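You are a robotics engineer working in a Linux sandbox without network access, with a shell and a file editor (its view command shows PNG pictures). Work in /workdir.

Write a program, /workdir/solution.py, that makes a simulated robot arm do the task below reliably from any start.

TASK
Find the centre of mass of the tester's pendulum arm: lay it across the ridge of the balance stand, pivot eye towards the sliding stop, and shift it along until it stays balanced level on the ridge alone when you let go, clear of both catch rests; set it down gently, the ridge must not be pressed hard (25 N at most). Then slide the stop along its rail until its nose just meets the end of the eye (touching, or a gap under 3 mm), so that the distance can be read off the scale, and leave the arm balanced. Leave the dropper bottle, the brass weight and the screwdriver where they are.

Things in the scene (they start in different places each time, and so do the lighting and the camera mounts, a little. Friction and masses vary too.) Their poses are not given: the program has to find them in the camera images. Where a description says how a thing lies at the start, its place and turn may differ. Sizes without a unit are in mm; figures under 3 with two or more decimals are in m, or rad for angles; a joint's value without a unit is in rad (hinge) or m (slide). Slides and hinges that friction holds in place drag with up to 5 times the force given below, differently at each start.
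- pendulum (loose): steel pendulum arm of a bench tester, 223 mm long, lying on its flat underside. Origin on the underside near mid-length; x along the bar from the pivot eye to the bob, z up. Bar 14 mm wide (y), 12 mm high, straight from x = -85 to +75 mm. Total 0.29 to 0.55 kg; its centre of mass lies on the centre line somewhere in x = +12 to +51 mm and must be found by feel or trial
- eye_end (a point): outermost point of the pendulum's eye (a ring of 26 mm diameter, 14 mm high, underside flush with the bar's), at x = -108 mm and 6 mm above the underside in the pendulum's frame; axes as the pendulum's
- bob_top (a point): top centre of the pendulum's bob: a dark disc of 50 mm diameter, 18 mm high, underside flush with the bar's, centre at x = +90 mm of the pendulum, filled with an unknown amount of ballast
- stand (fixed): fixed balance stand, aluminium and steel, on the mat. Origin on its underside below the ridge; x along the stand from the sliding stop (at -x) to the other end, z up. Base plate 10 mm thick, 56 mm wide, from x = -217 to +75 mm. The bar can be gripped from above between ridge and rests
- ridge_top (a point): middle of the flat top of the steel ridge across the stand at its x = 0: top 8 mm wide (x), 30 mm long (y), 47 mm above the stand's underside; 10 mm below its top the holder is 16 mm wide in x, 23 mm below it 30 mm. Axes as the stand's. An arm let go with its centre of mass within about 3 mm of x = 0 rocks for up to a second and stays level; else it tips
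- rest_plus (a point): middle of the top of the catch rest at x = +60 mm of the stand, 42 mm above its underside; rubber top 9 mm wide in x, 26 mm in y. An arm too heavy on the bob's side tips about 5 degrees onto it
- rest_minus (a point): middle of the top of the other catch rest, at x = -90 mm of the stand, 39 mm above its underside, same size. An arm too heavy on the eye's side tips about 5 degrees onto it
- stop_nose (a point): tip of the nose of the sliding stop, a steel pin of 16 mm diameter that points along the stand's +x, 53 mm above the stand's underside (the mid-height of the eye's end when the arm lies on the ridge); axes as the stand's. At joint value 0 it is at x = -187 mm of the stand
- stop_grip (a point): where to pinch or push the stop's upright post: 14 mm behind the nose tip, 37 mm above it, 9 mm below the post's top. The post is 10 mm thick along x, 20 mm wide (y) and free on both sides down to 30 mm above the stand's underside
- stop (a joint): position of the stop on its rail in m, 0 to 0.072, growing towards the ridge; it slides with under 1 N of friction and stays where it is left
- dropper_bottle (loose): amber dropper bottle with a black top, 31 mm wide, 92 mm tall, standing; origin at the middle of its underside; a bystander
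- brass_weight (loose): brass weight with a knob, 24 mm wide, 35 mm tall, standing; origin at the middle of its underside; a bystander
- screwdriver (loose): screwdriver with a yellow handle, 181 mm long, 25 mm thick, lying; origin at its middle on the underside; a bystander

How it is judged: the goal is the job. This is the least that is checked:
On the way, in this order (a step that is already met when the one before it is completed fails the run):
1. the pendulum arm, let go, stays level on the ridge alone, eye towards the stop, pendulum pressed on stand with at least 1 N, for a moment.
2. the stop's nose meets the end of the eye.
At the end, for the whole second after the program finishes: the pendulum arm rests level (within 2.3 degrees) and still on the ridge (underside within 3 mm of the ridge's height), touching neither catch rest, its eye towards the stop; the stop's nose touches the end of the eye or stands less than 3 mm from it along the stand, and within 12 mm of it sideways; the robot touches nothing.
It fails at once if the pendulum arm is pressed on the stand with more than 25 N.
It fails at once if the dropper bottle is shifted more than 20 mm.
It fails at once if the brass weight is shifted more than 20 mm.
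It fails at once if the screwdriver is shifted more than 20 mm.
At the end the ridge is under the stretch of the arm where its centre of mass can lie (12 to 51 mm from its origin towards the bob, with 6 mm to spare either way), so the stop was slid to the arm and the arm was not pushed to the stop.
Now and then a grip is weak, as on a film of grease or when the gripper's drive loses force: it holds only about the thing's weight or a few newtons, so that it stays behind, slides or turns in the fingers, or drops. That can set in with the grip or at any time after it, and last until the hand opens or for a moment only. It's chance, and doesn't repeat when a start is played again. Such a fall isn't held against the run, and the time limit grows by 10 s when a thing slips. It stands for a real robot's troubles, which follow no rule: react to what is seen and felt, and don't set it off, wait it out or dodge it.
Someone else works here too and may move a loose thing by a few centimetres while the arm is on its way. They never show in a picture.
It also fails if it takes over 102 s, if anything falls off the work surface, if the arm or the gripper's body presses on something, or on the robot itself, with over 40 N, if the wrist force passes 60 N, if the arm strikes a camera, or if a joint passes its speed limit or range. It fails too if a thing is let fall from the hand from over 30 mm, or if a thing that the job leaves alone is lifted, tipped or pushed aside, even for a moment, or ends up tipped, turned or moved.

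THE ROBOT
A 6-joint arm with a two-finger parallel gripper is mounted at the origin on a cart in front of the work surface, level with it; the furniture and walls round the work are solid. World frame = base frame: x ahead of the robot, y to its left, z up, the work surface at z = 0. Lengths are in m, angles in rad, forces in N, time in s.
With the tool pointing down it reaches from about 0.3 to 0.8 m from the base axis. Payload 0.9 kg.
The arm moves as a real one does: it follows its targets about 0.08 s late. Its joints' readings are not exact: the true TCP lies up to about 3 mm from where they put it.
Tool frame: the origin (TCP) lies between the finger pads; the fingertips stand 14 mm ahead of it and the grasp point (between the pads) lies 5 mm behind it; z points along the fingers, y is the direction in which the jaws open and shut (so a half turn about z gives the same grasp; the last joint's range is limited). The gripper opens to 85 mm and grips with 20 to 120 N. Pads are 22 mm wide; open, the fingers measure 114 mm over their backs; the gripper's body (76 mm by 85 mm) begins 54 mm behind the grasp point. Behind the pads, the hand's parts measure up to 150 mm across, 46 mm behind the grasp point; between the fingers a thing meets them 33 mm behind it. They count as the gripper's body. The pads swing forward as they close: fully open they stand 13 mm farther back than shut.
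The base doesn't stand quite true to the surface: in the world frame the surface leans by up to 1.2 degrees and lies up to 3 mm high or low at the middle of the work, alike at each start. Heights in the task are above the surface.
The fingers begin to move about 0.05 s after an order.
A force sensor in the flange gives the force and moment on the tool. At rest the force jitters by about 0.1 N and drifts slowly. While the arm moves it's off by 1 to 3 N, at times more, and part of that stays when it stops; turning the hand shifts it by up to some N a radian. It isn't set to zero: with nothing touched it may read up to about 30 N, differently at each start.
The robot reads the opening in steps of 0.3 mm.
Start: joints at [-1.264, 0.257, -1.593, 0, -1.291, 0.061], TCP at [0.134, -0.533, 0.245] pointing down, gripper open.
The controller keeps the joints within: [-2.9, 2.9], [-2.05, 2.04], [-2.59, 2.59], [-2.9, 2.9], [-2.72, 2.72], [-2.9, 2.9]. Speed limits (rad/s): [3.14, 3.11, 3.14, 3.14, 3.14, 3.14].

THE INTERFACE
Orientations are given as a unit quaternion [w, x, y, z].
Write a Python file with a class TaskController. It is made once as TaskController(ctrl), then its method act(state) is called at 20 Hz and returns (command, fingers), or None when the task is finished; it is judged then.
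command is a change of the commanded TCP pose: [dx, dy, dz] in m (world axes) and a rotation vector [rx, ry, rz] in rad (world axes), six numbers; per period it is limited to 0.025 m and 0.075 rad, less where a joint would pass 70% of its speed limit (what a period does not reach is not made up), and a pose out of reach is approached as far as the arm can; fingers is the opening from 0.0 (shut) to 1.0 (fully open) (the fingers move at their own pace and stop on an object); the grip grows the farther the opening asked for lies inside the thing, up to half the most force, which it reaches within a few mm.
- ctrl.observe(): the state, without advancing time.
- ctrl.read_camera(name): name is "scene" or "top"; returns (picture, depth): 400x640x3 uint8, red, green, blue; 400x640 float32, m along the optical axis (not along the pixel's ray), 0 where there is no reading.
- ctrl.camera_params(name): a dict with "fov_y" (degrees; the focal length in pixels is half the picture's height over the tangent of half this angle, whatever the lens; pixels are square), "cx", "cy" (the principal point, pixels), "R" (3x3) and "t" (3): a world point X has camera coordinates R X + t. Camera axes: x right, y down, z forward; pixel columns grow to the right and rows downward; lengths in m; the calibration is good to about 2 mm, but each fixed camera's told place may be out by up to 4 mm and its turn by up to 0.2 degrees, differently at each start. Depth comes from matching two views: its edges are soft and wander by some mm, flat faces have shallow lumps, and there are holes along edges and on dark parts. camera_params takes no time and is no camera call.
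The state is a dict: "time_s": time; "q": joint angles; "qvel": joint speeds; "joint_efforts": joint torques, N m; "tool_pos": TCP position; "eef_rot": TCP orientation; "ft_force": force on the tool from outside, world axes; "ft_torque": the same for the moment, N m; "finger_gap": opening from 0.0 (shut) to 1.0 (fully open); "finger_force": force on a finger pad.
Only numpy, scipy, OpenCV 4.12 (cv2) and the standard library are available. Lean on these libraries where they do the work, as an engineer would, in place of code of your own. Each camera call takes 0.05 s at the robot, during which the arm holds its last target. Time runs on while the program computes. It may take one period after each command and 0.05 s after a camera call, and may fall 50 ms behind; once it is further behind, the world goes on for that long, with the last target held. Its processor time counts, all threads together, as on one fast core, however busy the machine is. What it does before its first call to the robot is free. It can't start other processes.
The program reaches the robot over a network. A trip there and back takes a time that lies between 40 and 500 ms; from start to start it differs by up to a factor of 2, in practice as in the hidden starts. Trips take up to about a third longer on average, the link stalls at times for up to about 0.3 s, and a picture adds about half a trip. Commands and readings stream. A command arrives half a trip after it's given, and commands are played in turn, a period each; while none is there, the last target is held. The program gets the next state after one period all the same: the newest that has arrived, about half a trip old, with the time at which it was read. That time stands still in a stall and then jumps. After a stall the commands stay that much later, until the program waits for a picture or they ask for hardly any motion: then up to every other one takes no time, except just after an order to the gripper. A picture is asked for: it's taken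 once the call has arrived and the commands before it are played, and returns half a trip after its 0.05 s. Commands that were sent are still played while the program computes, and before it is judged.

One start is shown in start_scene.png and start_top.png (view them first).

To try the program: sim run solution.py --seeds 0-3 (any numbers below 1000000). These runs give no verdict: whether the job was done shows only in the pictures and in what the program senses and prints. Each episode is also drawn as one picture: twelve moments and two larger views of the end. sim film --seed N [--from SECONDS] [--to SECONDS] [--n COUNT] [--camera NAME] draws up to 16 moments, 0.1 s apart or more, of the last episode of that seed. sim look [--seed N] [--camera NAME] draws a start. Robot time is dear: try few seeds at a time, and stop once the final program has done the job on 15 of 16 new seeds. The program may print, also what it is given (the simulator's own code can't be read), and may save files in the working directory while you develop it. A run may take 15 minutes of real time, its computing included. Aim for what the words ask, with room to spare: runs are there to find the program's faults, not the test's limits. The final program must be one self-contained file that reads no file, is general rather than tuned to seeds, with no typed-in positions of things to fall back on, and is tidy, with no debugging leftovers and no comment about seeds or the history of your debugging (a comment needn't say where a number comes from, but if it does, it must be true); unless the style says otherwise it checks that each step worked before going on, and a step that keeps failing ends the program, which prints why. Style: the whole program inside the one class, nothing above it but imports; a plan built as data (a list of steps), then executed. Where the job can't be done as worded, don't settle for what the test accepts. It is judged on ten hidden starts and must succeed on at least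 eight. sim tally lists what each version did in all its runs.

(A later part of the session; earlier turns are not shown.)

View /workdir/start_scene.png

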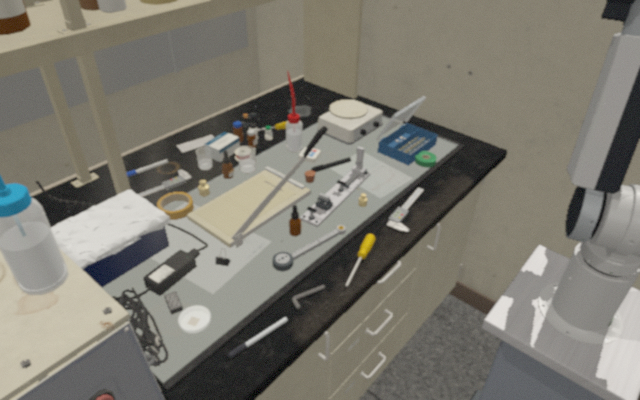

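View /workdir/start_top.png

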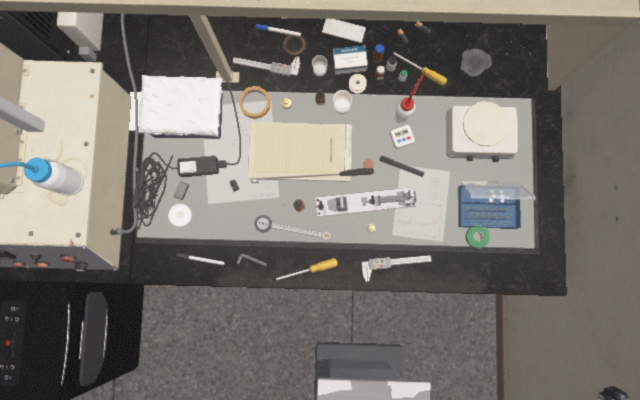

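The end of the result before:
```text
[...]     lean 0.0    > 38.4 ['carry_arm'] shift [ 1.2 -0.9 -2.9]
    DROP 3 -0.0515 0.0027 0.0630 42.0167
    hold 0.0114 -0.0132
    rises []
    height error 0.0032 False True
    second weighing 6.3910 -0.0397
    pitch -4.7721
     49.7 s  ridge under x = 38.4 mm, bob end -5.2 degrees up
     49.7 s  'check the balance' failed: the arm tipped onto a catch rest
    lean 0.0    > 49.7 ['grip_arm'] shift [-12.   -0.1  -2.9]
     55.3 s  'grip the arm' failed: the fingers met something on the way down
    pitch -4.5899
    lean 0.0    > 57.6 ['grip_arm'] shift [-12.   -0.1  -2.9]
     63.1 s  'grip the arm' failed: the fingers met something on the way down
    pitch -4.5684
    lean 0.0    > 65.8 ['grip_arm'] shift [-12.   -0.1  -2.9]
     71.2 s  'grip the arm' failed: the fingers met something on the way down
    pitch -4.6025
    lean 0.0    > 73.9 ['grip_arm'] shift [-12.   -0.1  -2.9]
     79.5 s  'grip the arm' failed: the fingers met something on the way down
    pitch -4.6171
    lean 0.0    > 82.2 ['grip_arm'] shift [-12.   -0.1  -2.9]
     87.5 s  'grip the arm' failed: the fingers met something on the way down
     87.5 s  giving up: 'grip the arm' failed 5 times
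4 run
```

```bash
cd /workdir; cat > sh.py <<'E'
import pickle,sys,numpy as np,cv2
rows=[]
for a in sys.argv[1:]:
    id,t=a.split(':');P=pickle.load(open('logs/%s.pkl'%id,'rb'))['pics']
    g=lambda n:min((p for p in P if p[1]==n),key=lambda p:abs(p[0]-float(t)))[2]
    rows.append(np.hstack([cv2.resize(g('top')[150:280,220:450],None,fx=4,fy=4,interpolation=2),cv2.resize(g('scene')[150:280,220:430],None,fx=4,fy=4,interpolation=2)])[...,::-1])
cv2.imwrite('a.png',np.vstack(rows))
E
python3 sh.py 5152:31 4269:40.4 2064:49.7; grep -A14 'DROP 1' out.txt | cut -c1-200;  python3 lg.py 5152 35 37.3 3|cut -c1-140; python3 lg.py 2064 41.8 46 4|cut -c1-140
```

View /workdir/a.png

```text
    DROP 1 0.10272440643875917 0.11261534451121459 0.061718909562455626 26.5083
     28.4 s  'carry it to the ridge' failed: the arm slipped or met something on the way
       > 28.4 ['find_arm'] shift [ 0.6  3.4 -4.4]
    [top bob 0.98] [top eye 0.93]    > 30.1 ['grip_arm'] shift [ 0.6  3.4 -4.4]
    [top bob 0.52] [top eye 0.93]  37.2 s  'grip the arm' failed: the fingers did not close on the bar
       > 37.2 ['find_arm'] shift [ 0.6  3.4 -4.4]
    [top bob 0.98] [top eye 0.92]    > 39.1 ['grip_arm'] shift [ 0.6  3.4 -4.4]
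    [top bob 0.52] [top eye 0.94]  46.2 s  'grip the arm' failed: the fingers did not close on the bar
       > 46.2 ['find_arm'] shift [ 0.6  3.4 -4.4]
    [top bob 0.98] [top eye 0.94]    > 48.1 ['grip_arm'] shift [ 0.6  3.4 -4.4]
    [top bob 0.51] [top eye 0.95]  55.1 s  'grip the arm' failed: the fingers did not close on the bar
       > 55.1 ['find_arm'] shift [ 0.6  3.4 -4.4]
    [top bob 0.98] [top eye 0.94]    > 57.0 ['grip_arm'] shift [ 0.6  3.4 -4.4]
    [top bob 0.51] [top eye 0.95]  64.0 s  'grip the arm' failed: the fingers did not close on the bar
       > 64.0 ['find_arm'] shift [ 0.6  3.4 -4.4]
35.12 grip_arm/descend [490.7  177.58  26.33] [ -0.1   0.2 -18.3] [ 0.7 -1.9  0.7] [-16. -12.  -9.] 38.1 0.0
35.25 grip_arm/descend [490.68 177.58  24.22] [ -0.    0.2 -16.2] [ 0.3 -1.5  0.2] [-19.  -7.   5.] 38.1 0.0
35.42 grip_arm/descend [490.54 177.51  22.34] [  0.1   0.3 -14.3] [ 0.3 -1.7  0.7] [ -9.   4. -16.] 38.1 0.0
35.57 grip_arm/set_fingers [490.55 177.51  22.32] [  0.1   0.3 -14.3] [ 0.7 -1.6  0.9] [-12.   0.  -9.] 38.1 0.0
35.72 grip_arm/set_fingers [490.55 177.51  22.32] [  0.1   0.3 -14.3] [ 0.6 -1.7  0.9] [ -6.   6. -17.] 38.1 0.0
35.87 grip_arm/set_fingers [490.56 177.52  22.32] [  0.1   0.3 -14.3] [ 0.7 -1.7  0.9] [ -7. -19.  -0.] 27.6 0.0
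36.00 grip_arm/set_fingers/wait [490.69 177.56  22.36] [ -0.    0.2 -14.4] [ 1.7 -0.9  2.3] [-24. 178. -17.] 14.0 1.1
36.17 grip_arm/set_fingers/wait [490.72 177.58  22.42] [ -0.1   0.2 -14.4] [-1.7 -2.3 12.8] [-158.  419.  -10.] 9.9 58.8
36.32 grip_arm/set_fingers/wait [490.72 177.58  22.42] [ -0.1   0.2 -14.4] [-1.6 -2.3 12.8] [-168.  417.  -10.] 9.9 58.8
36.47 grip_arm/set_fingers [490.72 177.57  22.43] [ -0.1   0.2 -14.4] [-1.6 -2.7 12.8] [-166.  419.   -5.] 9.9 58.8
36.62 grip_arm/set_fingers [490.72 177.58  22.43] [ -0.1   0.2 -14.4] [-2.  -2.4 12.8] [-166.  421.  -19.] 9.9 58.8
36.77 grip_arm/set_fingers/wait [490.61 177.54  22.3 ] [  0.    0.3 -14.3] [ 0.4 -1.8  0.3] [-23.  -2. -10.] 20.3 0.0
36.92 grip_arm/set_fingers/wait [490.63 177.55  22.31] [  0.    0.2 -14.3] [ 0.2 -1.7  0.3] [-26.  -1.  -3.] 35.2 0.0
37.07 grip_arm/set_fingers/wait [490.64 177.55  22.31] [  0.    0.2 -14.3] [ 0.3 -1.9  0.3] [-16.   7.  -6.] 38.1 0.0
37.21 find_arm/travel/move [490.63 177.56  22.32] [ 0.   0.2 -8.9] [ 0.6 -1.6  0.3] [-19.   1.  -1.] 38.1 0.0
41.82 carry_arm/move [575.43  19.23  83.04] [ 33.8 -37.4 -16.4] [  1.5 -10.   -6.4] [-839.  -45.  405.] 11.9 59.4
42.02 carry_arm/move [600.46  -7.42  82.57] [ 26.  -28.8 -16.1] [  0.8 -10.4  -5.9] [-872. -127.  386.] 11.9 59.4
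42.21 carry_arm/settle/wait [621.17 -29.5   82.06] [  7.9  -9.4 -15.6] [  2.  -11.6  -6.2] [-938. -168.  400.] 11.9 59.4
42.42 carry_arm/settle/wait [630.1  -39.21  82.1 ] [ -1.1   0.3 -15.6] [  2.  -10.7  -1.3] [-622. -163.  397.] 18.6 0.0
42.61 set_down/move [630.05 -39.18  82.17] [ -1.3   0.  -15.7] [ 2.3 -8.3  2.4] [-336. -220.  406.] 18.6 1.7
43.37 set_down/move [629.77 -39.2   81.54] [ -6.   -3.7 -15. ] [  2.1 -10.9  -0.6] [-664. -189.  409.] 0.0 0.2
43.56 set_down/move [624.71 -40.78  78.14] [ -7.4  -7.1 -11.6] [ 2.6 -9.9 -1.4] [-562. -190.  393.] 0.0 0.0
43.77 set_down/descend/read_wrench [618.47 -46.46  79.51] [ -3.4  -3.1 -13. ] [ 2.4 -9.9 -1.1] [-555. -182.  418.] 0.0 0.1
43.96 set_down/descend [615.01 -49.85  80.97] [  0.1   0.3 -15.9] [  2.  -10.3  -0.9] [-579. -163.  410.] 0.0 0.1
44.17 set_down/descend [615.44 -50.    81.03] [ -0.3   0.5 -17.9] [  2.3 -11.   -0.9] [-661. -181.  423.] 0.0 0.1
44.37 set_down/descend [615.78 -50.01  80.49] [ -0.7   0.5 -19.4] [  2.  -11.2  -0.6] [-685. -142.  417.] 0.0 0.1
44.57 set_down/descend [615.58 -50.02  77.71] [ -0.5   0.5 -18.5] [  2.4 -11.3  -0.4] [-721. -154.  400.] 0.0 0.2
44.75 set_down/descend [615.32 -50.02  75.01] [ -0.2   0.5 -17.2] [  2.3 -12.2  -0.2] [-817. -157.  415.] -0.0 0.5
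44.97 set_down/descend [615.17 -50.02  72.6 ] [ -0.1   0.5 -14.8] [  1.7 -11.4  -0.3] [-824. -122.  399.] -0.0 0.5
45.15 set_down/descend [615.07 -50.    72.24] [  0.    0.5 -14.4] [  1.8 -11.5   0.4] [-827. -107.  401.] -0.0 0.5
45.37 set_down/read_wrench [615.07 -50.    72.23] [  0.    0.5 -14.4] [  1.8 -11.5   0.2] [-816. -111.  385.] -0.0 0.5
45.57 set_down/read_wrench [615.08 -50.01  72.25] [  0.    0.5 -14.4] [  1.7 -11.6   0.2] [-809. -123.  402.] -0.0 0.5
45.77 set_down/read_wrench [615.07 -50.01  72.23] [  0.    0.5 -14.4] [  1.7 -11.7   0.2] [-816. -108.  399.] -0.0 0.5
45.96 set_down/descend [615.08 -50.01  72.25] [  0.    0.5 -14.7] [  1.7 -11.7   0.4] [-819. -117.  395.] -0.0 0.5
```

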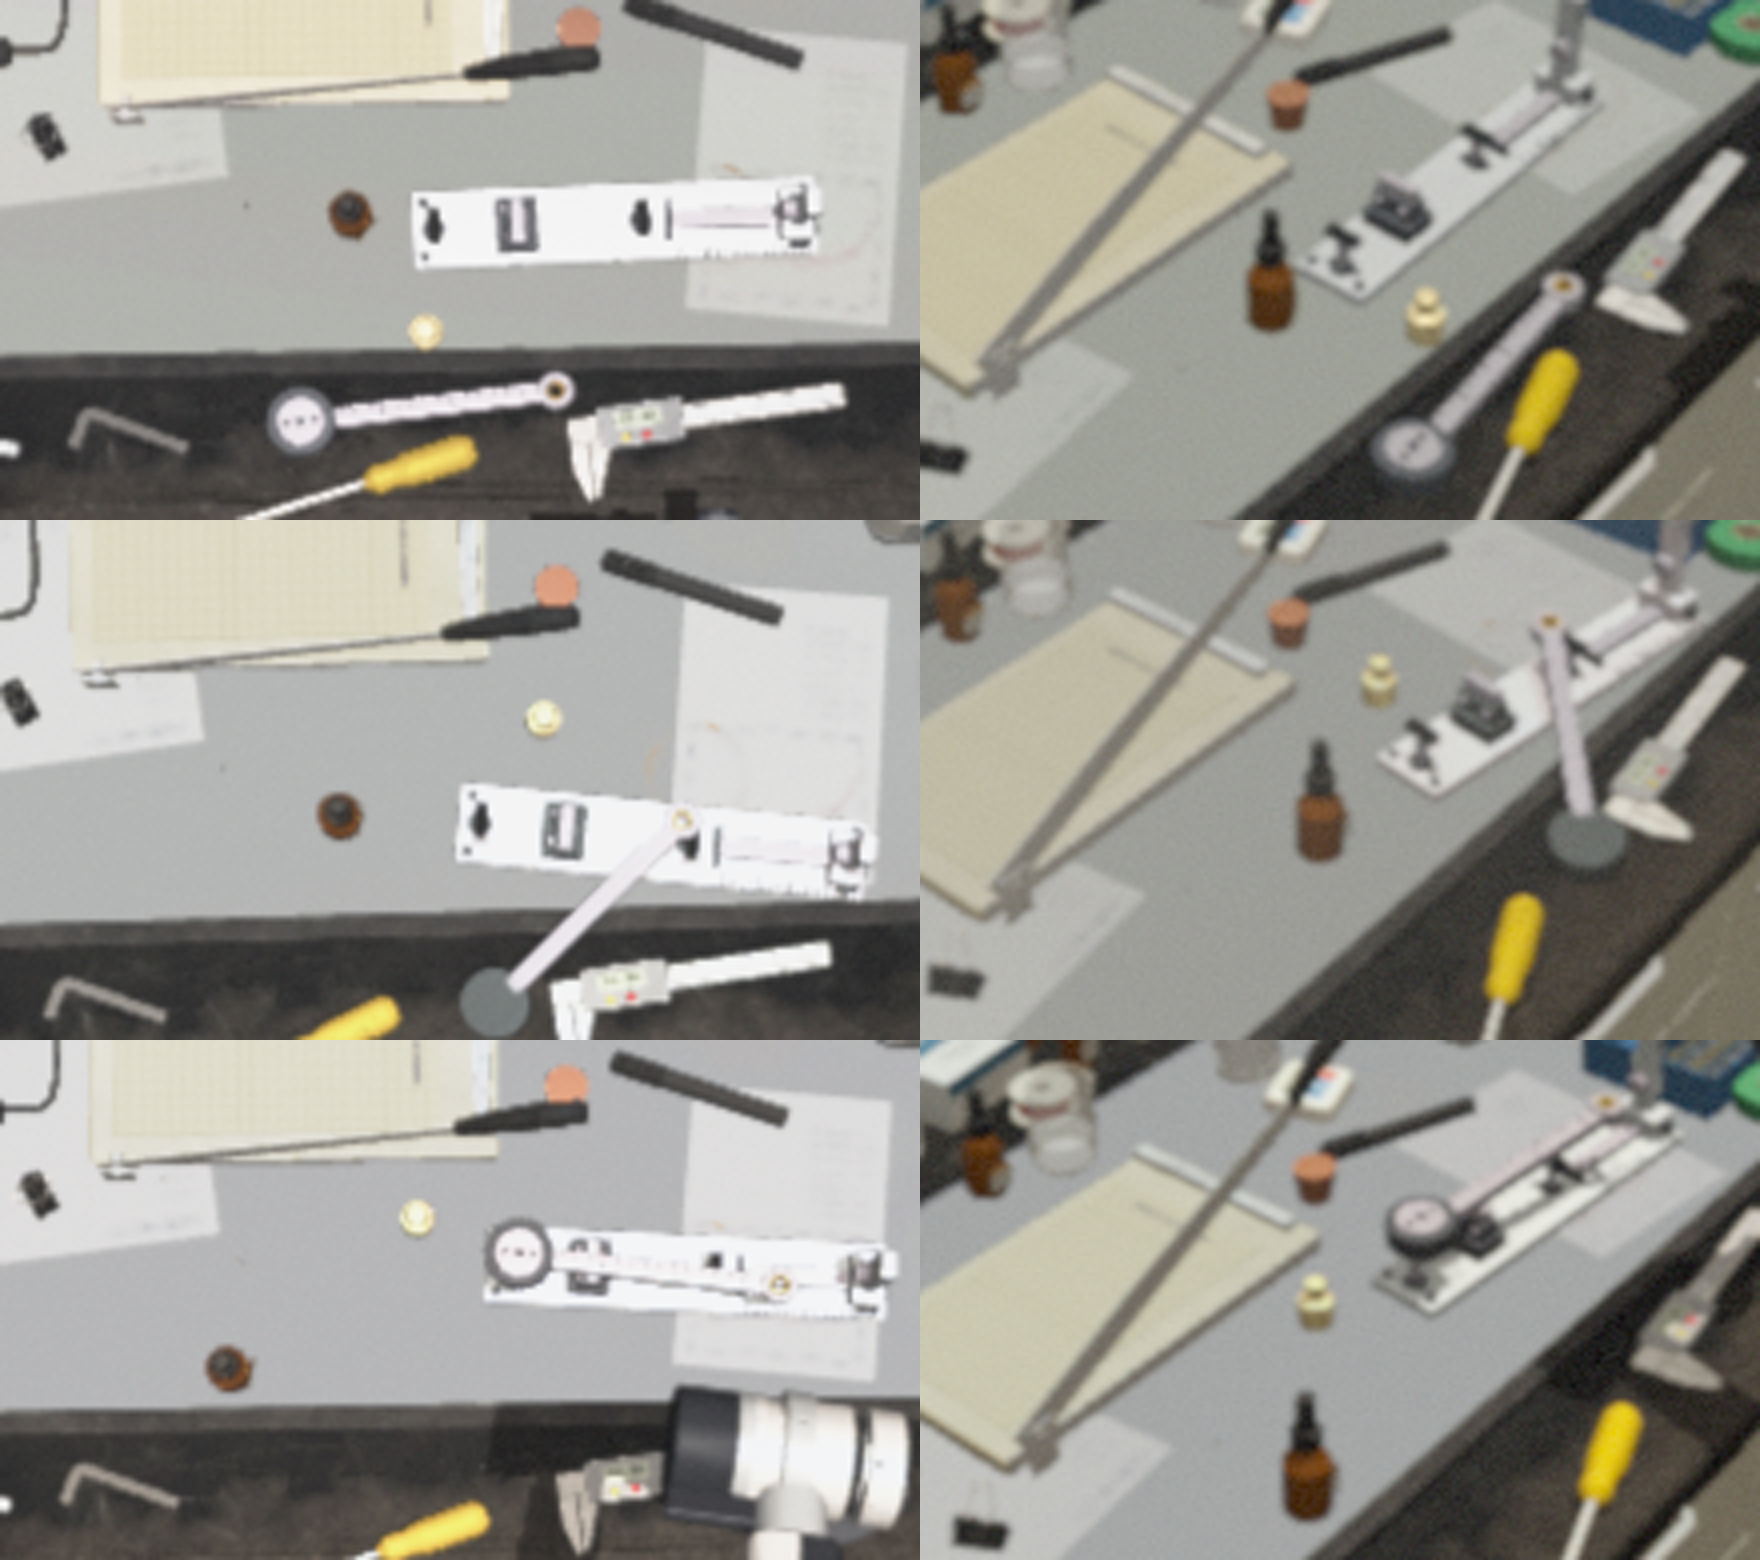

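```bash
cd /workdir; cat > e6.py <<'E'
from ed import *
import ed,re
fn('grip_arm','''
    def grip_arm(self):
        """Grips the bar near its centre of mass, with the fingertips just above its underside."""
        pose, pitch, lying_flat = self.arm["pose"], self.arm["pitch"], self.arm["on"] == "bench"
        self.flip, self.unloaded = self.choose_flip(), None
        grip_x = self.choose_grip()
        spot, underside = self.place(pose, grip_x), self.underside(grip_x)
        lean = 0.0 if lying_flat else self.choose_lean(spot, pose[2], underside)
        opening = self.opening = self.NARROW_OPENING if "across" in self.calibrated else self.WIDE_OPENING
        yield from self.travel(spot, pose[2] + self.flip, underside + 0.03, lean)
        yield from self.move(self.above(spot, underside + 0.023),
                             self.hand_rotation(pose[2], lean, pitch, self.flip))
        yield from self.arrive()
        seen_twice = self.doubted is not None and np.abs(pose - self.doubted).max() < 0.004
        if not (seen_twice or self.arm_unmoved()):
            self.doubted = pose
            raise self.StepFailed("the arm is no longer where it was seen")
        yield

        if lying_flat:
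            underside = yield from self.feel_surface(spot)
            yield from self.move(self.above(spot, underside + 0.010), speed=0.04)
            yield from self.settle()
            if self.com is None:
                # The sensor's zero depends on the last motion: zero and weight both follow a rise.
                self.unloaded = yield from self.read_wrench(0.9)
        grip_z = self.above(spot, underside + self.TIP_CLEARANCE + 0.006 * abs(lean))[2]
        if (yield from self.descend(grip_z, self.probing_speed * (1.5 if lying_flat else 1.0), 3.5)):
            self.blocked_spots.append(spot)
            raise self.StepFailed("the fingers met something on the way down")
        # A full grip also thrusts the bar down, so on the stand the fingers first hold it lightly.
        yield from self.set_fingers(0.0 if lying_flat else self.BAR_WIDTH - self.LIGHT_SQUEEZE)
        self.grip_tip = self.tip_height - underside
        self.grip_x = self.to_frame(pose, self.tip - self.shift)[0]
        if not self.pinching(self.BAR_WIDTH):
            yield from self.set_fingers(opening)
            raise self.StepFailed("the fingers did not close on the bar")
''')
fn('feel_mat','''
    def feel_surface(self, spot):
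        """Touches the surface beside the bar with the fingertips and returns its height."""
        known = "mat" in self.calibrated
        touched = yield from self.descend(self.above(spot, -0.014)[2], self.probing_speed, 3.5,
                                          hurry_to=self.above(spot, 0.005 if known else 0.008)[2])
        # The open pads stand a little farther back than the shut ones.
        height = self.tip_height + 0.001
        if not touched or height > 0.008:
            self.blocked_spots.append(spot)
            yield from self.move(self.above(spot, 0.03), speed=0.05)
            raise self.StepFailed("the fingertips did not reach the surface")
        if known:
            return height
        self.shift[2] += height
        self.calibrated.add("mat")
        return 0.0
''')
fn('check_hold','''
    def check_hold(self):
        """Checks that the arm hangs level in the fingers, and where along and across it they are."""
        if self.holding:
            self.photograph("top", 1)
            self.photograph("scene", 1)
            yield
        if not self.holding:
            yield from self.abandon("the arm slipped out of the fingers")
        yaw = self.hand_yaw + self.flip
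        along, across = self.direction(yaw), self.direction(yaw + np.pi / 2)

        def expected(mark):
            x, height = self.MARKS[mark]
            return (self.tip - self.shift + along * (x - self.grip_x)
                    + self.rotation.apply([0, 0, self.grip_tip - height]))

        eye = self.find_mark("top", "eye", expected("eye"), 0.02)
        if eye is not None:
            error = eye - expected("eye")
            print('hold', error @ along, error @ across)
            # The jaws centre the bar, so a sideways error is the camera's, as long as it is small.
            if abs(error @ across) > (0.005 if "across" in self.calibrated else 0.014):
                yield from self.abandon("the arm lies askew in the fingers")
            self.shift -= across * (error @ across)
            self.calibrated.add("across")
            if abs(error @ along) > 0.0025:
                self.grip_x -= error @ along
        for mark in self.MARKS:
            seen = self.find_mark("scene", mark, expected(mark), 0.03)
            if seen is not None: print('rise', mark, self.height_on_ray(expected(mark), seen) - expected(mark)[2])
            if seen is not None and abs(self.height_on_ray(expected(mark), seen) - expected(mark)[2]) > 0.009:
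                yield from self.abandon("the arm has turned or slid in the fingers")
''')
fn('set_down','''
    def set_down(self):
        """Lowers the arm until the ridge is felt to carry it, and lets go slowly."""
        low_edge = self.BAR_WIDTH / 2 * abs(self.hand_lean)
        seated = self.above(self.ridge_spot(), self.RIDGE_TOP + self.grip_tip + low_edge)
        yield from self.move(np.r_[seated[:2], self.position[2]], speed=0.03)
        early = yield from self.descend(seated[2] + 0.0035, self.probing_speed, 3.5)
        if early:
            yield from self.move(self.position + 0.007 * self.UP, speed=0.03)
            yield from self.settle()
        loaded = yield from self.read_wrench(0.6)
        if not self.holding:
            yield from self.abandon("the arm slipped out of the fingers")
        touched = yield from self.descend(seated[2] - 0.005, 0.3 * self.probing_speed, 2.0)
        yield from self.wait(self.lag / 2)
        height_error = self.tip[2] - seated[2]
        clean = self.holding and touched and not early and abs(height_error) < 0.004
        print('height error', height_error, early, touched)
        if clean and "ridge" not in self.calibrated:
            self.shift[2] += height_error
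            self.calibrated.add("ridge")
        yield from self.let_go("ridge")
        self.require(touched, "the ridge was not felt")
        # Letting go weighs the arm a second time, which helps if it has to be laid again.
        weight, com = self.weigh(loaded, (yield from self.read_wrench(0.6)))
        print('second weighing', weight, com)
        if clean and self.plausible(weight, com):
            self.com = (self.com + com) / 2
''')
fn('lift_arm','''
    def lift_arm(self):
        """Lifts the arm clear, levels it, and weighs it if its centre of mass is not yet known."""
        rise = max(0.014, 0.15 * abs(self.arm["pitch"]))
        level = self.hand_rotation(self.arm["pose"][2] + self.flip, self.hand_lean)
        yield from self.move(self.position + rise * self.UP, level, speed=0.03)
        self.opening = 0.0
        yield from self.settle()
        yield from self.check_hold()
        if self.unloaded is not None:
            weight, com = self.weigh((yield from self.read_wrench(0.9)), self.unloaded)
            self.say(f"weight {weight:.2f} N, centre of mass at x = {com * 1e3:.1f} mm")
            if not self.plausible(weight, com):
                yield from self.abandon("the weighing is not plausible")
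            self.com = np.clip(com, *self.COM_RANGE)
        elif self.com is None:
            self.com = np.mean(self.COM_RANGE)
''')
rep('"""The arm\'s weight, and how far towards the bob from the fingertips its centre of mass is."""','"""The held arm\'s weight and the x of its centre of mass, from two wrench readings."""')
rep('''        return weight, (from_sensor - tip_from_sensor) @ self.direction(self.hand_yaw + self.flip)
''','''        return weight, self.grip_x + (from_sensor - tip_from_sensor) @ self.direction(self.hand_yaw + self.flip)

    def plausible(self, weight, com):
        return 2.3 < weight < 6.2 and self.COM_RANGE[0] - 0.008 < com < self.COM_RANGE[1] + 0.008
''')
fn('choose_grip','''
    def choose_grip(self):
        """The place on the bar nearest the centre of mass where the hand has room."""
        aim = np.mean(self.COM_RANGE) if self.com is None else self.com
        xs = np.arange(-0.05, 0.048, 0.002)
        spots = self.place(self.arm["pose"], xs)
        obstacles = self.obstacles(with_stand=self.arm["on"] != "ridge")
        cost = ((xs - aim) / 0.02) ** 2 + self.crowding(obstacles, self.HAND_DISCS, spots, self.arm["pose"][2],
                                                        self.underside(aim) + self.TIP_CLEARANCE)
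        for blocked in self.blocked_spots:
            cost += 10 * (np.linalg.norm(spots - blocked, axis=1) < 0.015)
        return xs[np.argmin(cost)]
''')
fn('check_result','''
    def recheck_balance(self):
        yield from self.find_arm()
        self.require(self.arm["on"] == "ridge" and not self.arm["pitch"], "the arm is no longer balanced")

    def check_gap(self):
        gap = self.eye_end()[0] - self.NOSE_HOME - self.stop_travel
        self.say(f"the arm is level, {gap * 1e3:.1f} mm from the nose")
        self.require(gap < 0.0024, "the nose stands too far from the eye")
        yield
''')
rep('''            ("check the result", self.check_result, "draw the stop back"),
''','''            ("check the balance again", self.recheck_balance, "draw the stop back"),
            ("check the gap", self.check_gap, "slide the stop"),
''')
rep('''    @property
    def probing_speed''','''    def pinching(self, width):
        return abs(self.gap - width) < 0.003 and self.state["finger_force"] > 1.0

    @property
    def probing_speed''')
rep("held = abs(self.gap - self.POST_WIDTH) < 0.002","held = self.pinching(self.POST_WIDTH)")
rep('''not (abs(self.gap - self.POST_WIDTH) < 0.002 and self.state["finger_force"] > 1.0)''',"not self.pinching(self.POST_WIDTH)")
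rep("BAR_OPENING, RIDGE_OPENING, POST_OPENING","WIDE_OPENING, NARROW_OPENING, POST_OPENING")
rep("self.set_fingers(self.RIDGE_OPENING","self.set_fingers(self.NARROW_OPENING")
rep("        self.ridge_felt = False\n","        self.calibrated, self.blocked_spots = set(), []\n")
rep('self.let_go("mat")','self.let_go("bench")');rep('{"on": "mat"','{"on": "bench"')
rep("floor = self.above(self.position - self.shift, self.TIP_CLEARANCE)[2]","floor = self.above(self.position - self.shift, -0.008)[2]")
rep('"the arm is not seen")','"the arm is not seen lying right side up")')
save()
E
python3 e6.py; sed -i 's/if s.k: s.k-=1; return r\[0\],.22/if s.k: s.k-=1; return r[0],(.22 if s.k>4 else 0)/' drop.txt; cat solution.py wrap.txt drop.txt > dev.py; sim run dev.py --seeds 3,5 > out.txt; bash flt.sh < out.txt; cat solution.py
```

```text
seed 3: ran (65.54 s, 0.7 s of it while the program computed)
  peaks (forces smoothed over 0.04 s; joint_speed as a share of its limit): {'wrist_N': 27.85, 'joint_speed': 0.37}; upsets: ['pendulum was moved 25 mm at 11.1 s']
  printed:
    id 5152
    offsets [-3.  -1.3 -2.4]
    align [[2.6, 4.8, 0.0], [1.9, 4.6, 0.0]]
    lean 0.0    > 3.5 ['draw_stop_back'] shift [0. 0. 0.]
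    hold 0.0002 0.0007
    rise eye -0.0019
     24.4 s  weight 3.21 N, centre of mass at x = 23.8 mm
    lean 0.0    > 24.4 ['carry_arm'] shift [ 0.6  3.4 -4.6]
    DROP 1 0.1116 0.1224 0.0617 26.4667
     28.0 s  'carry it to the ridge' failed: the arm slipped or met something on the way
    hold 0.0005 0.0007
    rise eye -0.0032
    rise bob -0.0014
    lean 0.0    > 40.2 ['carry_arm'] shift [ 1.3  3.4 -4.6]
    hold 0.0009 -0.0007
    rise eye -0.0028
    height error 0.0009 False True
    second weighing 3.3580 0.0240
    pitch 0.1996
     52.5 s  ridge under x = 22.9 mm, bob end +0.2 degrees up
    lean 0.0    > 52.5 ['slide_stop'] shift [ 0.6  3.4 -3.6]
    short 5.67 short 2.81 short 0.39 short 0.16  62.2 s  stop at 54.9 mm, gap 1.3 mm
    pitch 0.2092
     63.2 s  the arm is level, 1.3 mm from the nose
     64.1 s  done
seed 5: ran (67.58 s, 0.7 s of it while the program computed)
  peaks (forces smoothed over 0.04 s; joint_speed as a share of its limit): {'wrist_N': 37.46, 'joint_speed': 0.48}
  printed:
    id 2064
    offsets [4.3 5.3 3.6]
    align [[5.4, 1.0, 0.0], [5.3, 0.4, 0.0]]
    lean 0.0    > 3.4 ['draw_stop_back'] shift [0. 0. 0.]
    hold 0.0004 0.0012
    rise eye 0.0008
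     25.2 s  weight 5.41 N, centre of mass at x = 44.3 mm
    lean 0.0    > 25.2 ['carry_arm'] shift [ 1.1 -0.9 -3.1]
    DROP 3 -0.0494 0.0027 0.0630 28.2417
     29.3 s  'carry it to the ridge' failed: the arm slipped out of the fingers
    hold 0.0010 0.0014
    rise bob -0.0035
    lean 0.0    > 44.1 ['carry_arm'] shift [ 2.5 -0.5 -3.1]
    hold 0.0005 0.0002
    rise eye -0.0010
    height error 0.0014 False True
    second weighing 4.7783 0.0428
    pitch 0.1386
     55.4 s  ridge under x = 45.2 mm, bob end +0.1 degrees up
    lean 0.0    > 55.4 ['slide_stop'] shift [ 2.7 -0.5 -1.7]
    short 2.83 short 0.7 short 0.16  64.2 s  stop at 32.6 mm, gap 1.3 mm
    pitch 0.0566
     65.2 s  the arm is level, 1.3 mm from the nose
     66.1 s  done
2 run
import cv2
import numpy as np
from scipy import ndimage, optimize, sparse
from scipy.sparse.csgraph import dijkstra
from scipy.spatial.transform import Rotation


class TaskController:
    """Balances the pendulum arm on the ridge, then slides the stop up to its eye.

    The wrist sensor weighs the arm to find its centre of mass; the cameras then check the
    balance, and a tipped arm is shifted and tried again. Things are located in the top
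    camera's frame, and self.shift (found by touch) leads from there to the robot's frame.
    A pose in the plane is (x, y, yaw). Lengths are in m, heights are above the mat.
    """

    class StepFailed(Exception):
        """A step's own check was not met."""

    DT = 0.05
    TRIES = 5
    LAST_REFINEMENT = 58.0  # s; after this there is no time to improve a balance that holds
    UP = np.array([0.0, 0.0, 1.0])

    # Pendulum, in its own frame: (x, height) of the tops of the eye and the bob.
    MARKS = {"eye": (-0.095, 0.014), "bob": (0.090, 0.018)}
    MARK_SPAN, EYE_END, BAR_WIDTH = 0.185, -0.108, 0.014
    COM_RANGE, BALANCE_RANGE = (0.012, 0.051), 0.003

    # Stand, in its own frame. Blocks are (x from, x to, width, height).
    RIDGE_TOP, NOSE_HOME, POST_HOME, POST_TOP, TRAVEL = 0.047, -0.187, -0.201, 0.099, 0.072
    STAND_BLOCKS = [(-0.217, 0.075, 0.056, 0.010), (-0.217, -0.100, 0.030, 0.020),
                    (-0.015, 0.015, 0.040, 0.024), (-0.095, -0.085, 0.026, 0.039),
                    (0.055, 0.065, 0.026, 0.042), (-0.008, 0.008, 0.034, 0.047)]
    POST_WIDTH, NOSE_GAP = 0.010, 0.0011

    # Hand. Discs that cover it are (x, y, radius, height above the fingertips).
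    STROKE, TCP_TO_TIP, SENSOR_TO_TIP, SENSOR_TO_DRAG = 0.085, 0.014, 0.192, 0.03
    WIDE_OPENING, NARROW_OPENING, POST_OPENING = 0.038, 0.028, 0.050
    TIP_CLEARANCE, LIGHT_SQUEEZE = 0.003, 0.0013
    POST_STIFFNESS = 50e3  # N/m, of the pinched post against the rail's end
    LOST_MOTION = 0.0009  # measured: what the hand travels between pulling the stop and pushing it
    HAND_DISCS = ([(0, y, 0.014, 0.0) for y in (-0.02, 0, 0.02)]
                  + [(0, y, 0.018, 0.030) for y in (-0.034, 0.034)]
                  + [(0, y, 0.020, 0.055) for y in (-0.05, 0.05)] + [(0, 0, 0.043, 0.070)])

    # Height map of the reachable bench, and the fingertip heights at which the hand travels.
    CELL, MAP_ORIGIN, MAP_SHAPE = 0.004, np.array([0.25, -0.50]), (160, 288)
    LEVELS = (0.018, 0.063, 0.088, 0.130)

    def __init__(self, ctrl):
        self.ctrl = ctrl
        # Each step: name, action, and the step to go back to if its check fails.
        self.plan = [
            ("survey the bench", self.survey, "survey the bench"),
            ("draw the stop back", self.draw_stop_back, "draw the stop back"),
            ("find the arm", self.find_arm, "find the arm"),
            ("grip the arm", self.grip_arm, "find the arm"),
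            ("lift and weigh the arm", self.lift_arm, "find the arm"),
            ("carry it to the ridge", self.carry_arm, "find the arm"),
            ("set it down", self.set_down, "find the arm"),
            ("check the balance", self.check_balance, "grip the arm"),
            ("slide the stop", self.slide_stop, "slide the stop"),
            ("check the balance again", self.recheck_balance, "draw the stop back"),
            ("check the gap", self.check_gap, "slide the stop"),
        ]
        self.stand_templates = [self.stand_template(a) for a in np.radians(np.arange(0, 360, 6))]
        self.mark_templates = {"bob": self.ring_template(0.0168, 0.0235, 0.007),
                               "eye": self.ring_template(0.0078, 0.0130, 0.003)}
        self.cameras = {name: dict(ctrl.camera_params(name)) for name in ("top", "scene")}
        self.images, self.first_depth, self.heights = {}, None, None
        self.state, self.fresh, self.lag = None, True, 0.4
        self.position = self.rotation = self.sent_tcp = self.sent_rotation = None
        self.opening = self.POST_OPENING
        self.plane, self.shift = np.zeros(3), np.zeros(3)
        self.calibrated, self.blocked_spots = set(), []
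        self.stand = self.post_home = None
        self.stop_travel = 0.0
        self.arm, self.arm_lost, self.doubted = None, False, None
        self.com, self.com_bounds = None, list(self.COM_RANGE)
        self.grip_x, self.grip_tip, self.flip = 0.0, self.TIP_CLEARANCE, 0.0
        self.unloaded = None
        self.program = self.execute()

    # ------------------------------------------------------------------ running the plan

    def act(self, state):
        self.fresh = self.state is None or state["time_s"] > self.state["time_s"]
        self.state = state
        if self.position is None:
            self.adopt_measured_pose()
        if next(self.program, "finished") == "finished":
            return None
        tcp = self.position - self.rotation.apply([0, 0, self.TCP_TO_TIP])
        command = np.r_[tcp - self.sent_tcp, (self.rotation * self.sent_rotation.inv()).as_rotvec()]
        self.sent_tcp, self.sent_rotation = tcp, self.rotation
        return command, self.opening / self.STROKE

    def adopt_measured_pose(self):
        self.position, self.sent_tcp = self.tip, np.array(self.state["tool_pos"])
        self.rotation = self.sent_rotation = self.tool_rotation

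    def execute(self):
        """Runs the plan. Steps are generators that yield once per control period."""
        names = [step[0] for step in self.plan]
        failures = dict.fromkeys(names, 0)
        index = 0
        while index < len(self.plan):
            name, action, resume = self.plan[index]
            try:
                yield from action()
                index += 1
            except self.StepFailed as why:
                failures[name] += 1
                self.say(f"'{name}' failed: {why}")
                if failures[name] == self.TRIES:
                    self.say(f"giving up: '{name}' failed {self.TRIES} times")
                    return
                index = names.index(resume)
        self.say("done")

    def say(self, text):
        print(f"{self.state['time_s']:5.1f} s  {text}")

    def require(self, condition, why):
        if not condition:
            raise self.StepFailed(why)

    # ------------------------------------------------------------------ the steps

    def survey(self):
        """Finds the mat, the stand and the arm, then swings the hand round to the bench."""
        start = self.state["time_s"]
        depth = self.photograph("top", 3)
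        self.lag = min((self.ctrl.observe()["time_s"] - start) / 3, 0.6) + 0.08
        side_depth = self.photograph("scene", 2)
        self.first_depth = depth
        rough = self.detect_stand(self.height_map(depth))
        self.plane = np.mean([self.fit_mat(name, d, rough)
                              for name, d in (("top", depth), ("scene", side_depth))], axis=0)
        self.stand = self.refine_stand(rough)
        self.heights = self.height_map(depth)
        self.arm = self.detect_arm()
        self.align_scene_camera()
        before_stop = self.above(0.85 * self.place(self.stand, self.POST_HOME), self.LEVELS[-1])
        yield from self.move(before_stop, self.hand_rotation(self.post_yaw()), speed=0.3)

    def draw_stop_back(self):
        """Draws the stop to the end of its rail, which places the stand in the robot's frame."""
        along = self.direction(self.stand[2])
        # The first pinch is well forward, so that it cannot jam the post against the rail's end.
        first = self.post_home is None
        resting = yield from self.pinch_post(0.012 if first else max(self.stop_travel - 0.002, 0.004), self.stop_travel)
        if not first:
            yield from self.move(self.position - along * max(self.stop_travel - 0.008, 0), speed=0.04)
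        start, push = self.position, 0.0
        while push < 8.0 and (start - self.position) @ along < 0.032:
            if self.fresh:
                self.position = self.position - along * self.probing_speed * self.DT
            yield
            push = (self.force - resting) @ along
        home = self.tip @ along + push / self.POST_STIFFNESS + self.LOST_MOTION
        yield from self.release_post(along, 0.001)
        self.require(push >= 8.0, "the end of the rail was not felt")
        self.post_home, self.stop_travel = home, 0.0
        self.shift += along * (home - self.LOST_MOTION / 2 - self.above(self.place(self.stand, self.POST_HOME), 0) @ along)

    def find_arm(self):
        """Stands back from the arm and looks where it and the obstacles are now."""
        pose = self.arm["pose"]
        ends = self.place(pose, np.array([self.EYE_END, self.MARKS["bob"][0]]))
        # On the robot's side of the arm's right-hand end, the robot hides it from neither camera.
        viewpoint = ends[np.argmin(ends[:, 1])]
        viewpoint = viewpoint * max(1 - 0.15 / np.linalg.norm(viewpoint), 0.36 / np.linalg.norm(viewpoint))
        if self.arm_lost:
            viewpoint = 0.42 * self.direction(np.arctan2(viewpoint[1], viewpoint[0]) - 0.5)[:2]
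        next_yaw = self.post_yaw() if self.arm["on"] == "ridge" else pose[2] + self.choose_flip()
        yield from self.travel(viewpoint, next_yaw, self.LEVELS[-1])
        yield from self.wait(0.1)
        self.update_heights(self.photograph("top", 2))
        self.photograph("scene", 1)
        self.arm_lost = True
        self.arm, self.arm_lost = self.detect_arm(), False

    def grip_arm(self):
        """Grips the bar near its centre of mass, with the fingertips just above its underside."""
        pose, pitch, lying_flat = self.arm["pose"], self.arm["pitch"], self.arm["on"] == "bench"
        self.flip, self.unloaded = self.choose_flip(), None
        grip_x = self.choose_grip()
        spot, underside = self.place(pose, grip_x), self.underside(grip_x)
        lean = 0.0 if lying_flat else self.choose_lean(spot, pose[2], underside)
        opening = self.opening = self.NARROW_OPENING if "across" in self.calibrated else self.WIDE_OPENING
        yield from self.travel(spot, pose[2] + self.flip, underside + 0.03, lean)
        yield from self.move(self.above(spot, underside + 0.023),
                             self.hand_rotation(pose[2], lean, pitch, self.flip))
        yield from self.arrive()
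        seen_twice = self.doubted is not None and np.abs(pose - self.doubted).max() < 0.004
        if not (seen_twice or self.arm_unmoved()):
            self.doubted = pose
            raise self.StepFailed("the arm is no longer where it was seen")
        yield

        if lying_flat:
            underside = yield from self.feel_surface(spot)
            yield from self.move(self.above(spot, underside + 0.010), speed=0.04)
            yield from self.settle()
            if self.com is None:
                # The sensor's zero depends on the last motion: zero and weight both follow a rise.
                self.unloaded = yield from self.read_wrench(0.9)
        grip_z = self.above(spot, underside + self.TIP_CLEARANCE + 0.006 * abs(lean))[2]
        if (yield from self.descend(grip_z, self.probing_speed * (1.5 if lying_flat else 1.0), 3.5)):
            self.blocked_spots.append(spot)
            raise self.StepFailed("the fingers met something on the way down")
        # A full grip also thrusts the bar down, so on the stand the fingers first hold it lightly.
        yield from self.set_fingers(0.0 if lying_flat else self.BAR_WIDTH - self.LIGHT_SQUEEZE)
        self.grip_tip = self.tip_height - underside
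        self.grip_x = self.to_frame(pose, self.tip - self.shift)[0]
        if not self.pinching(self.BAR_WIDTH):
            yield from self.set_fingers(opening)
            raise self.StepFailed("the fingers did not close on the bar")

    def lift_arm(self):
        """Lifts the arm clear, levels it, and weighs it if its centre of mass is not yet known."""
        rise = max(0.014, 0.15 * abs(self.arm["pitch"]))
        level = self.hand_rotation(self.arm["pose"][2] + self.flip, self.hand_lean)
        yield from self.move(self.position + rise * self.UP, level, speed=0.03)
        self.opening = 0.0
        yield from self.settle()
        yield from self.check_hold()
        if self.unloaded is not None:
            weight, com = self.weigh((yield from self.read_wrench(0.9)), self.unloaded)
            self.say(f"weight {weight:.2f} N, centre of mass at x = {com * 1e3:.1f} mm")
            if not self.plausible(weight, com):
                yield from self.abandon("the weighing is not plausible")
            self.com = np.clip(com, *self.COM_RANGE)
        elif self.com is None:
            self.com = np.mean(self.COM_RANGE)
< truncated lines 294-830 >
...zip(*(self.ctrl.read_camera(name) for _ in range(count)))
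        self.images[name] = np.mean(pictures, axis=0, dtype=np.float32)
        return np.sum(depths, axis=0) / np.maximum(np.count_nonzero(depths, axis=0), 1)

    def focal_length(self, name):
        return self.images[name].shape[0] / 2 / np.tan(np.radians(self.cameras[name]["fov_y"]) / 2)

    def camera_centre(self, name):
        return -self.cameras[name]["t"] @ self.cameras[name]["R"]

    def cloud(self, name, depth):
        camera, f = self.cameras[name], self.focal_length(name)
        v, u = np.indices(depth.shape)
        points = np.stack([(u - camera["cx"]) / f * depth, (v - camera["cy"]) / f * depth, depth], -1)
        return (points - camera["t"]) @ camera["R"]

    def colours(self, name, points):
        """The picture's colours at a two-dimensional array of world points."""
        camera = self.cameras[name]
        local = points @ camera["R"].T + camera["t"]
        pixels = local[..., :2] / local[..., 2:] * self.focal_length(name) + [camera["cx"], camera["cy"]]
        return cv2.remap(self.images[name], pixels.astype(np.float32), None, cv2.INTER_CUBIC)

    def on_ray(self, name, point, z):
        """The point at height z that a camera sees in the same place as `point`."""
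        centre = self.camera_centre(name)
        return centre + (point - centre) * (z - centre[2]) / (point[2] - centre[2])

    def height_on_ray(self, top_point, scene_point):
        """The z at which the two cameras' rays through these points come closest."""
        top, scene = self.camera_centre("top"), self.camera_centre("scene")
        rays = np.column_stack([top_point - top, scene - scene_point])
        return top[2] + np.linalg.lstsq(rays, scene - top, rcond=None)[0][0] * rays[2, 0]

    def map_cells(self):
        return np.moveaxis(np.indices(self.MAP_SHAPE), 0, -1) * self.CELL + self.MAP_ORIGIN

    def height_map(self, depth):
        valid = (depth > 0).astype(np.float32)
        weight = cv2.GaussianBlur(valid, (0, 0), 0.8)
        smooth = cv2.GaussianBlur(depth.astype(np.float32), (0, 0), 0.8) / np.maximum(weight, 1e-3)
        points = self.cloud("top", smooth)[weight > 0.2]
        cell = np.round((points[:, :2] - self.MAP_ORIGIN) / self.CELL).astype(int)
        inside = ((cell >= 0) & (cell < self.MAP_SHAPE)).all(axis=1) & (points[:, 2] < 0.3)
        points, cell = points[inside], cell[inside]
        heights = np.full(self.MAP_SHAPE, -0.01, np.float32)
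        np.maximum.at(heights, tuple(cell.T), (points[:, 2] - self.raised(points, 0)[:, 2]).astype(np.float32))
        heights = cv2.morphologyEx(heights, cv2.MORPH_CLOSE, np.ones((3, 3)))
        beside = ndimage.binary_dilation(heights > 0.012, iterations=2)
        return heights - np.median(heights[~beside & (heights > -0.004)])

    def update_heights(self, depth):
        """A new height map; where the robot is in the way, the first view stands in."""
        robot = (depth > 0) & (self.first_depth - depth > 0.11)
        robot = cv2.dilate(robot.astype(np.uint8), np.ones((17, 17))) > 0
        self.heights = self.height_map(np.where(robot, self.first_depth, depth))

    def fit_mat(self, name, depth, stand):
        """The plane z = a x + b y + c of the light surface round the stand."""
        points = self.cloud(name, depth)[(depth > 0) & (self.images[name].mean(axis=2) > 110)]
        x, y = self.to_frame(stand, points)
        points = points[(np.abs(x) < 0.35) & (np.abs(y) < 0.13) & (np.abs(y) > 0.04) & (np.abs(points[:, 2]) < 0.04)]
        self.require(len(points) > 500, "the mat is not seen")
        basis = np.column_stack([points[:, :2], np.ones(len(points))])
        plane = np.array([0, 0, np.median(points[:, 2])])
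        for band in (0.010, 0.007, 0.006, 0.005):
            near = np.abs(basis @ plane - points[:, 2]) < band
            plane = np.linalg.lstsq(basis[near], points[near, 2], rcond=None)[0]
        return plane

    # ------------------------------------------------------------------ finding the stand

    def stand_template(self, yaw):
        """The stand's blurred relief at half the map's resolution, centred on its plate."""
        cells = (np.moveaxis(np.indices((90, 90)), 0, -1) - 44.5) * self.CELL
        x, y = self.to_frame((0, 0, yaw), cells)
        x = x - 0.07
        relief = np.zeros(x.shape, np.float32)
        for x0, x1, width, top in self.STAND_BLOCKS + [(-0.212, -0.190, 0.026, 0.06)]:
            relief[(x > x0) & (x < x1) & (np.abs(y) < width / 2)] = top
        mask = ((x > -0.23) & (x < 0.09) & (np.abs(y) < 0.045)).astype(np.float32)
        relief, mask = (cv2.resize(image, (45, 45), interpolation=cv2.INTER_AREA)
                        for image in (cv2.GaussianBlur(relief, (0, 0), 1.2), mask))
        relief = (relief - np.average(relief, weights=mask)) * mask
        return yaw, relief / np.linalg.norm(relief), mask

    def detect_stand(self, heights):
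        """A rough pose, by normalised correlation of the height map with the stand's relief."""
        small = cv2.resize(np.clip(heights, -0.005, 0.06), None, fx=0.5, fy=0.5, interpolation=cv2.INTER_AREA)
        found = []
        for yaw, relief, mask in self.stand_templates:
            spread = cv2.filter2D(small ** 2, -1, mask) - cv2.filter2D(small, -1, mask) ** 2 / mask.sum()
            _, score, _, (j, i) = cv2.minMaxLoc(cv2.filter2D(small, -1, relief) / np.sqrt(np.maximum(spread, 1e-3)))
            found.append((score, *((2 * np.array([i, j]) + 0.5) * self.CELL + self.MAP_ORIGIN), yaw))
        score, *pose = max(found)
        print('stand score', score)
        self.require(score > 0.6, "the stand is not seen")
        return np.r_[self.place(pose, 0.07), pose[2]]

    def refine_stand(self, pose):
        """Fits the plate's long edges, then the ridge and the dark rests along it, in the picture."""
        def brightness(pose, x, y, height):
            x, y = np.broadcast_arrays(np.reshape(x, (-1, 1)), np.reshape(y, (1, -1)))
            return self.colours("top", self.raised(self.place(pose, x, y), height)).mean(axis=2)

        def nudged(change):
            yaw = pose[2] + np.radians(change[1])
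            return np.r_[self.place((*self.place(pose, -0.07, change[0] * 1e-3), yaw), 0.07), yaw]

        def edge_cost(change):
            inside_out = brightness(nudged(change), np.linspace(-0.19, 0.06, 80),
                                    [-0.0255, 0.0255, -0.0305, 0.0305], 0.010)
            return -np.clip(inside_out[:, :2] - inside_out[:, 2:], -60, 60).mean()

        change = optimize.brute(edge_cost, (slice(-8, 8.1, 2), slice(-6, 6.1, 1)), finish=None)
        simplex = change + np.array([[0, 0], [1, 0], [0, 0.5]])
        pose = nudged(optimize.minimize(edge_cost, change, method="Nelder-Mead",
                                        options={"initial_simplex": simplex, "xatol": 0.02, "fatol": 0.02}).x)

        # Only the half of each rest away from the camera shows clear of the post beneath it.
        far_half = -np.sign(self.to_frame(pose, self.camera_centre("top"))[1]) * np.linspace(0.005, 0.011, 7)
        slides = np.arange(-0.014, 0.014, 0.0001)
        responses = []
        for x, ys, height, sign in ((0.060, far_half, 0.042, -1), (-0.090, far_half, 0.039, -1),
                                    (0.0, np.linspace(-0.012, 0.012, 13), self.RIDGE_TOP, 1)):
            profile = brightness(pose, x + slides, ys, height).mean(axis=1)
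            responses.append(sign * ndimage.gaussian_filter1d(profile, 22))
        common = np.argmax(np.sum(responses, axis=0))
        near = np.abs(slides - slides[common]) < 0.003
        offsets = [slides[near][np.argmax(response[near])] for response in responses]
        print('offsets', np.round(np.array(offsets) * 1e3, 1))
        self.require(np.ptp(offsets) < 0.004, "the ridge and the rests do not fit the stand")
        return np.r_[self.place(pose, np.average(offsets, weights=(1, 1, 4))), pose[2]]

    # ------------------------------------------------------------------ finding the arm

    @staticmethod
    def ring_template(inner, outer, hole):
        """A disc against the ring round it, at 1 mm a pixel, and the mask of the pixels that count."""
        size = int(outer * 1e3) + 1
        radius = np.hypot(*np.mgrid[-size:size + 1, -size:size + 1]) * 1e-3
        mask = np.clip((outer - radius) / 0.001, 0, 1) * np.clip((radius - hole) / 0.001, 0, 1)
        disc = np.tanh((inner - radius) / 0.0025)
        disc = (disc - np.average(disc, weights=mask)) * mask
        return (disc / np.linalg.norm(disc)).astype(np.float32), mask.astype(np.float32)

    def mark_scores(self, name, mark, points):
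        """How much each point of a 1 mm grid looks like the bob's light lid or the eye's brass bush."""
        colours = self.colours(name, points)
        if mark == "bob":
            image, noise = colours.mean(axis=2), 8.0
        else:
            image, noise = colours[..., 0] - colours[..., 2], 5.0
        disc, mask = self.mark_templates[mark]
        image = image - image.mean()
        spread = cv2.filter2D(image ** 2, -1, mask) - cv2.filter2D(image, -1, mask) ** 2 / mask.sum()
        return cv2.filter2D(image, -1, disc) / np.sqrt(np.maximum(spread, 0) + noise ** 2 * mask.sum())

    def find_mark(self, name, mark, guess, reach):
        """Where a camera sees the mark on the level plane through `guess`, or None."""
        inner, outer = int(reach * 1e3), int(reach * 1e3) + 26
        offsets = np.moveaxis(np.mgrid[-outer:outer + 1, -outer:outer + 1, 0:1], 0, -1)[:, :, 0] * 1e-3
        scores = self.mark_scores(name, mark, guess + offsets)[26:-26, 26:-26]
        i, j = np.unravel_index(scores.argmax(), scores.shape)
        self.last_score = scores[i, j]; print(f'[{name} {mark} {scores[i, j]:.2f}]', end=' ')
        if scores[i, j] < 0.72 or min(i, j) == 0 or max(i, j) == 2 * inner:
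            return None
        fine = [(c - a) / (2 * (2 * b - a - c)) for a, b, c in (scores[i - 1:i + 2, j], scores[i, j - 1:j + 2])]
        return guess + np.array([i - inner + fine[0], j - inner + fine[1], 0]) * 1e-3

    def search_marks(self):
        """The best pair of bob and eye the right distance apart, anywhere on the mat near the stand."""
        corner = np.r_[self.stand[:2] - [0.22, 0.32], self.raised(self.stand, 0.035)[2]]
        points = corner + np.moveaxis(np.mgrid[0:400, 0:800, 0:1], 0, -1)[:, :, 0] * 1e-3
        peaks = {}
        for mark in self.MARKS:
            scores = self.mark_scores("top", mark, points)
            best = (scores == cv2.dilate(scores, np.ones((15, 15)))) & (scores > 0.6)
            peaks[mark] = list(zip(scores[best], points[best]))
        pairs = [(bob_score + eye_score, {"bob": bob, "eye": eye})
                 for bob_score, bob in peaks["bob"] for eye_score, eye in peaks["eye"]
                 if -0.015 < np.linalg.norm(bob - eye) - self.MARK_SPAN < 0.008]
        self.require(pairs, "the arm is not seen lying right side up")
        return max(pairs, key=lambda pair: pair[0])[1]

    def detect_arm(self):
        """The arm's pose, its pitch (bob up), the height of its origin, and what it lies on."""
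        marks = self.search_marks()
        marks = {mark: self.find_mark("top", mark, point, 0.004) for mark, point in marks.items()}
        self.require(all(point is not None for point in marks.values()), "the arm is not seen clearly")
        x, y = self.to_frame(self.stand, np.linspace(marks["eye"], marks["bob"], 30))
        over_stand = ((x > -0.225) & (x < 0.085) & (np.abs(y) < 0.033)).any()
        arm = {"on": "bench", "pitch": 0.0, "height": 0.0}
        if over_stand:
            arm = self.arm_on_stand(marks, x, y)
        for mark, (x, top) in self.MARKS.items():
            height = arm["height"] + x * np.sin(arm["pitch"]) + top
            marks[mark] = self.on_ray("top", marks[mark], self.raised(marks[mark], height)[2])
        dx, dy, _ = marks["bob"] - marks["eye"]
        yaw = np.arctan2(dy, dx)
        origin = self.place((*marks["bob"][:2], yaw), self.MARKS["bob"][1] * np.sin(arm["pitch"]) - self.MARKS["bob"][0] * np.cos(arm["pitch"]))
        return {**arm, "pose": np.r_[origin, yaw], "marks": marks}

    def arm_on_stand(self, marks, x, y):
        """Height and pitch by triangulation; x and y run from eye to bob in the stand's frame."""
        undersides = {}
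        for mark, point in marks.items():
            guess = self.on_ray("top", point, self.raised(point, 0.05)[2])
            seen = self.find_mark("scene", mark, guess, 0.05)
            if seen is not None:
                z = self.height_on_ray(point, seen)
                if np.linalg.norm(self.on_ray("top", point, z) - self.on_ray("scene", seen, z)) < 0.008:
                    undersides[self.MARKS[mark][0]] = z - self.raised(point, self.MARKS[mark][1])[2]
        print('undersides', undersides)
        ridge_x = np.interp(0, x, np.linspace(self.MARKS["eye"][0], self.MARKS["bob"][0], len(x)))
        across_ridge = x[0] < -0.03 and x[-1] > 0.02 and np.abs(y[(x > -0.1) & (x < 0.07)]).max() < 0.018
        both_seen = len(undersides) == 2
        if across_ridge and len(undersides) == 1:
            undersides[ridge_x] = self.RIDGE_TOP
        self.require(len(undersides) == 2, "the arm's height on the stand cannot be seen")
        slope, height = np.polyfit(list(undersides), list(undersides.values()), 1)
        print('pitch', np.degrees(slope))
        if not (across_ridge and abs(height + slope * ridge_x - self.RIDGE_TOP) < 0.007):
            return {"on": "stand", "pitch": np.arcsin(np.clip(slope, -0.5, 0.5)), "height": height}
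        pitch = 0.0 if abs(slope) < np.radians(2.5) else np.sign(slope) * np.radians(5.2)
        return {"on": "ridge", "pitch": pitch, "sag": slope if both_seen else 0.0,
                "height": self.RIDGE_TOP - ridge_x * np.sin(pitch)}

    def align_scene_camera(self):
        """Shifts the scene camera's told place so that it sees the arm where the top camera does."""
        seen = {mark: self.find_mark("scene", mark, point, 0.025) for mark, point in self.arm["marks"].items()}
        errors = [point - self.arm["marks"][mark] for mark, point in seen.items() if point is not None]
        print('align', np.round(np.array(errors) * 1e3, 1).tolist())
        self.require(errors, "the scene camera does not see the arm")
        camera = self.cameras["scene"]
        camera["t"] = camera["t"] + camera["R"] @ np.mean(errors, axis=0)

    def arm_unmoved(self):
        """With the hand above the bar: whether a mark that still shows is where it was."""
        for name, tolerance in (("top", 0.003), ("scene", 0.006)):
            self.photograph(name, 1)
            for mark, point in self.arm["marks"].items():
                seen = self.find_mark(name, mark, point, 0.01)
                if seen is not None and np.linalg.norm(seen - point) < tolerance:
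                    return True
        return False
```

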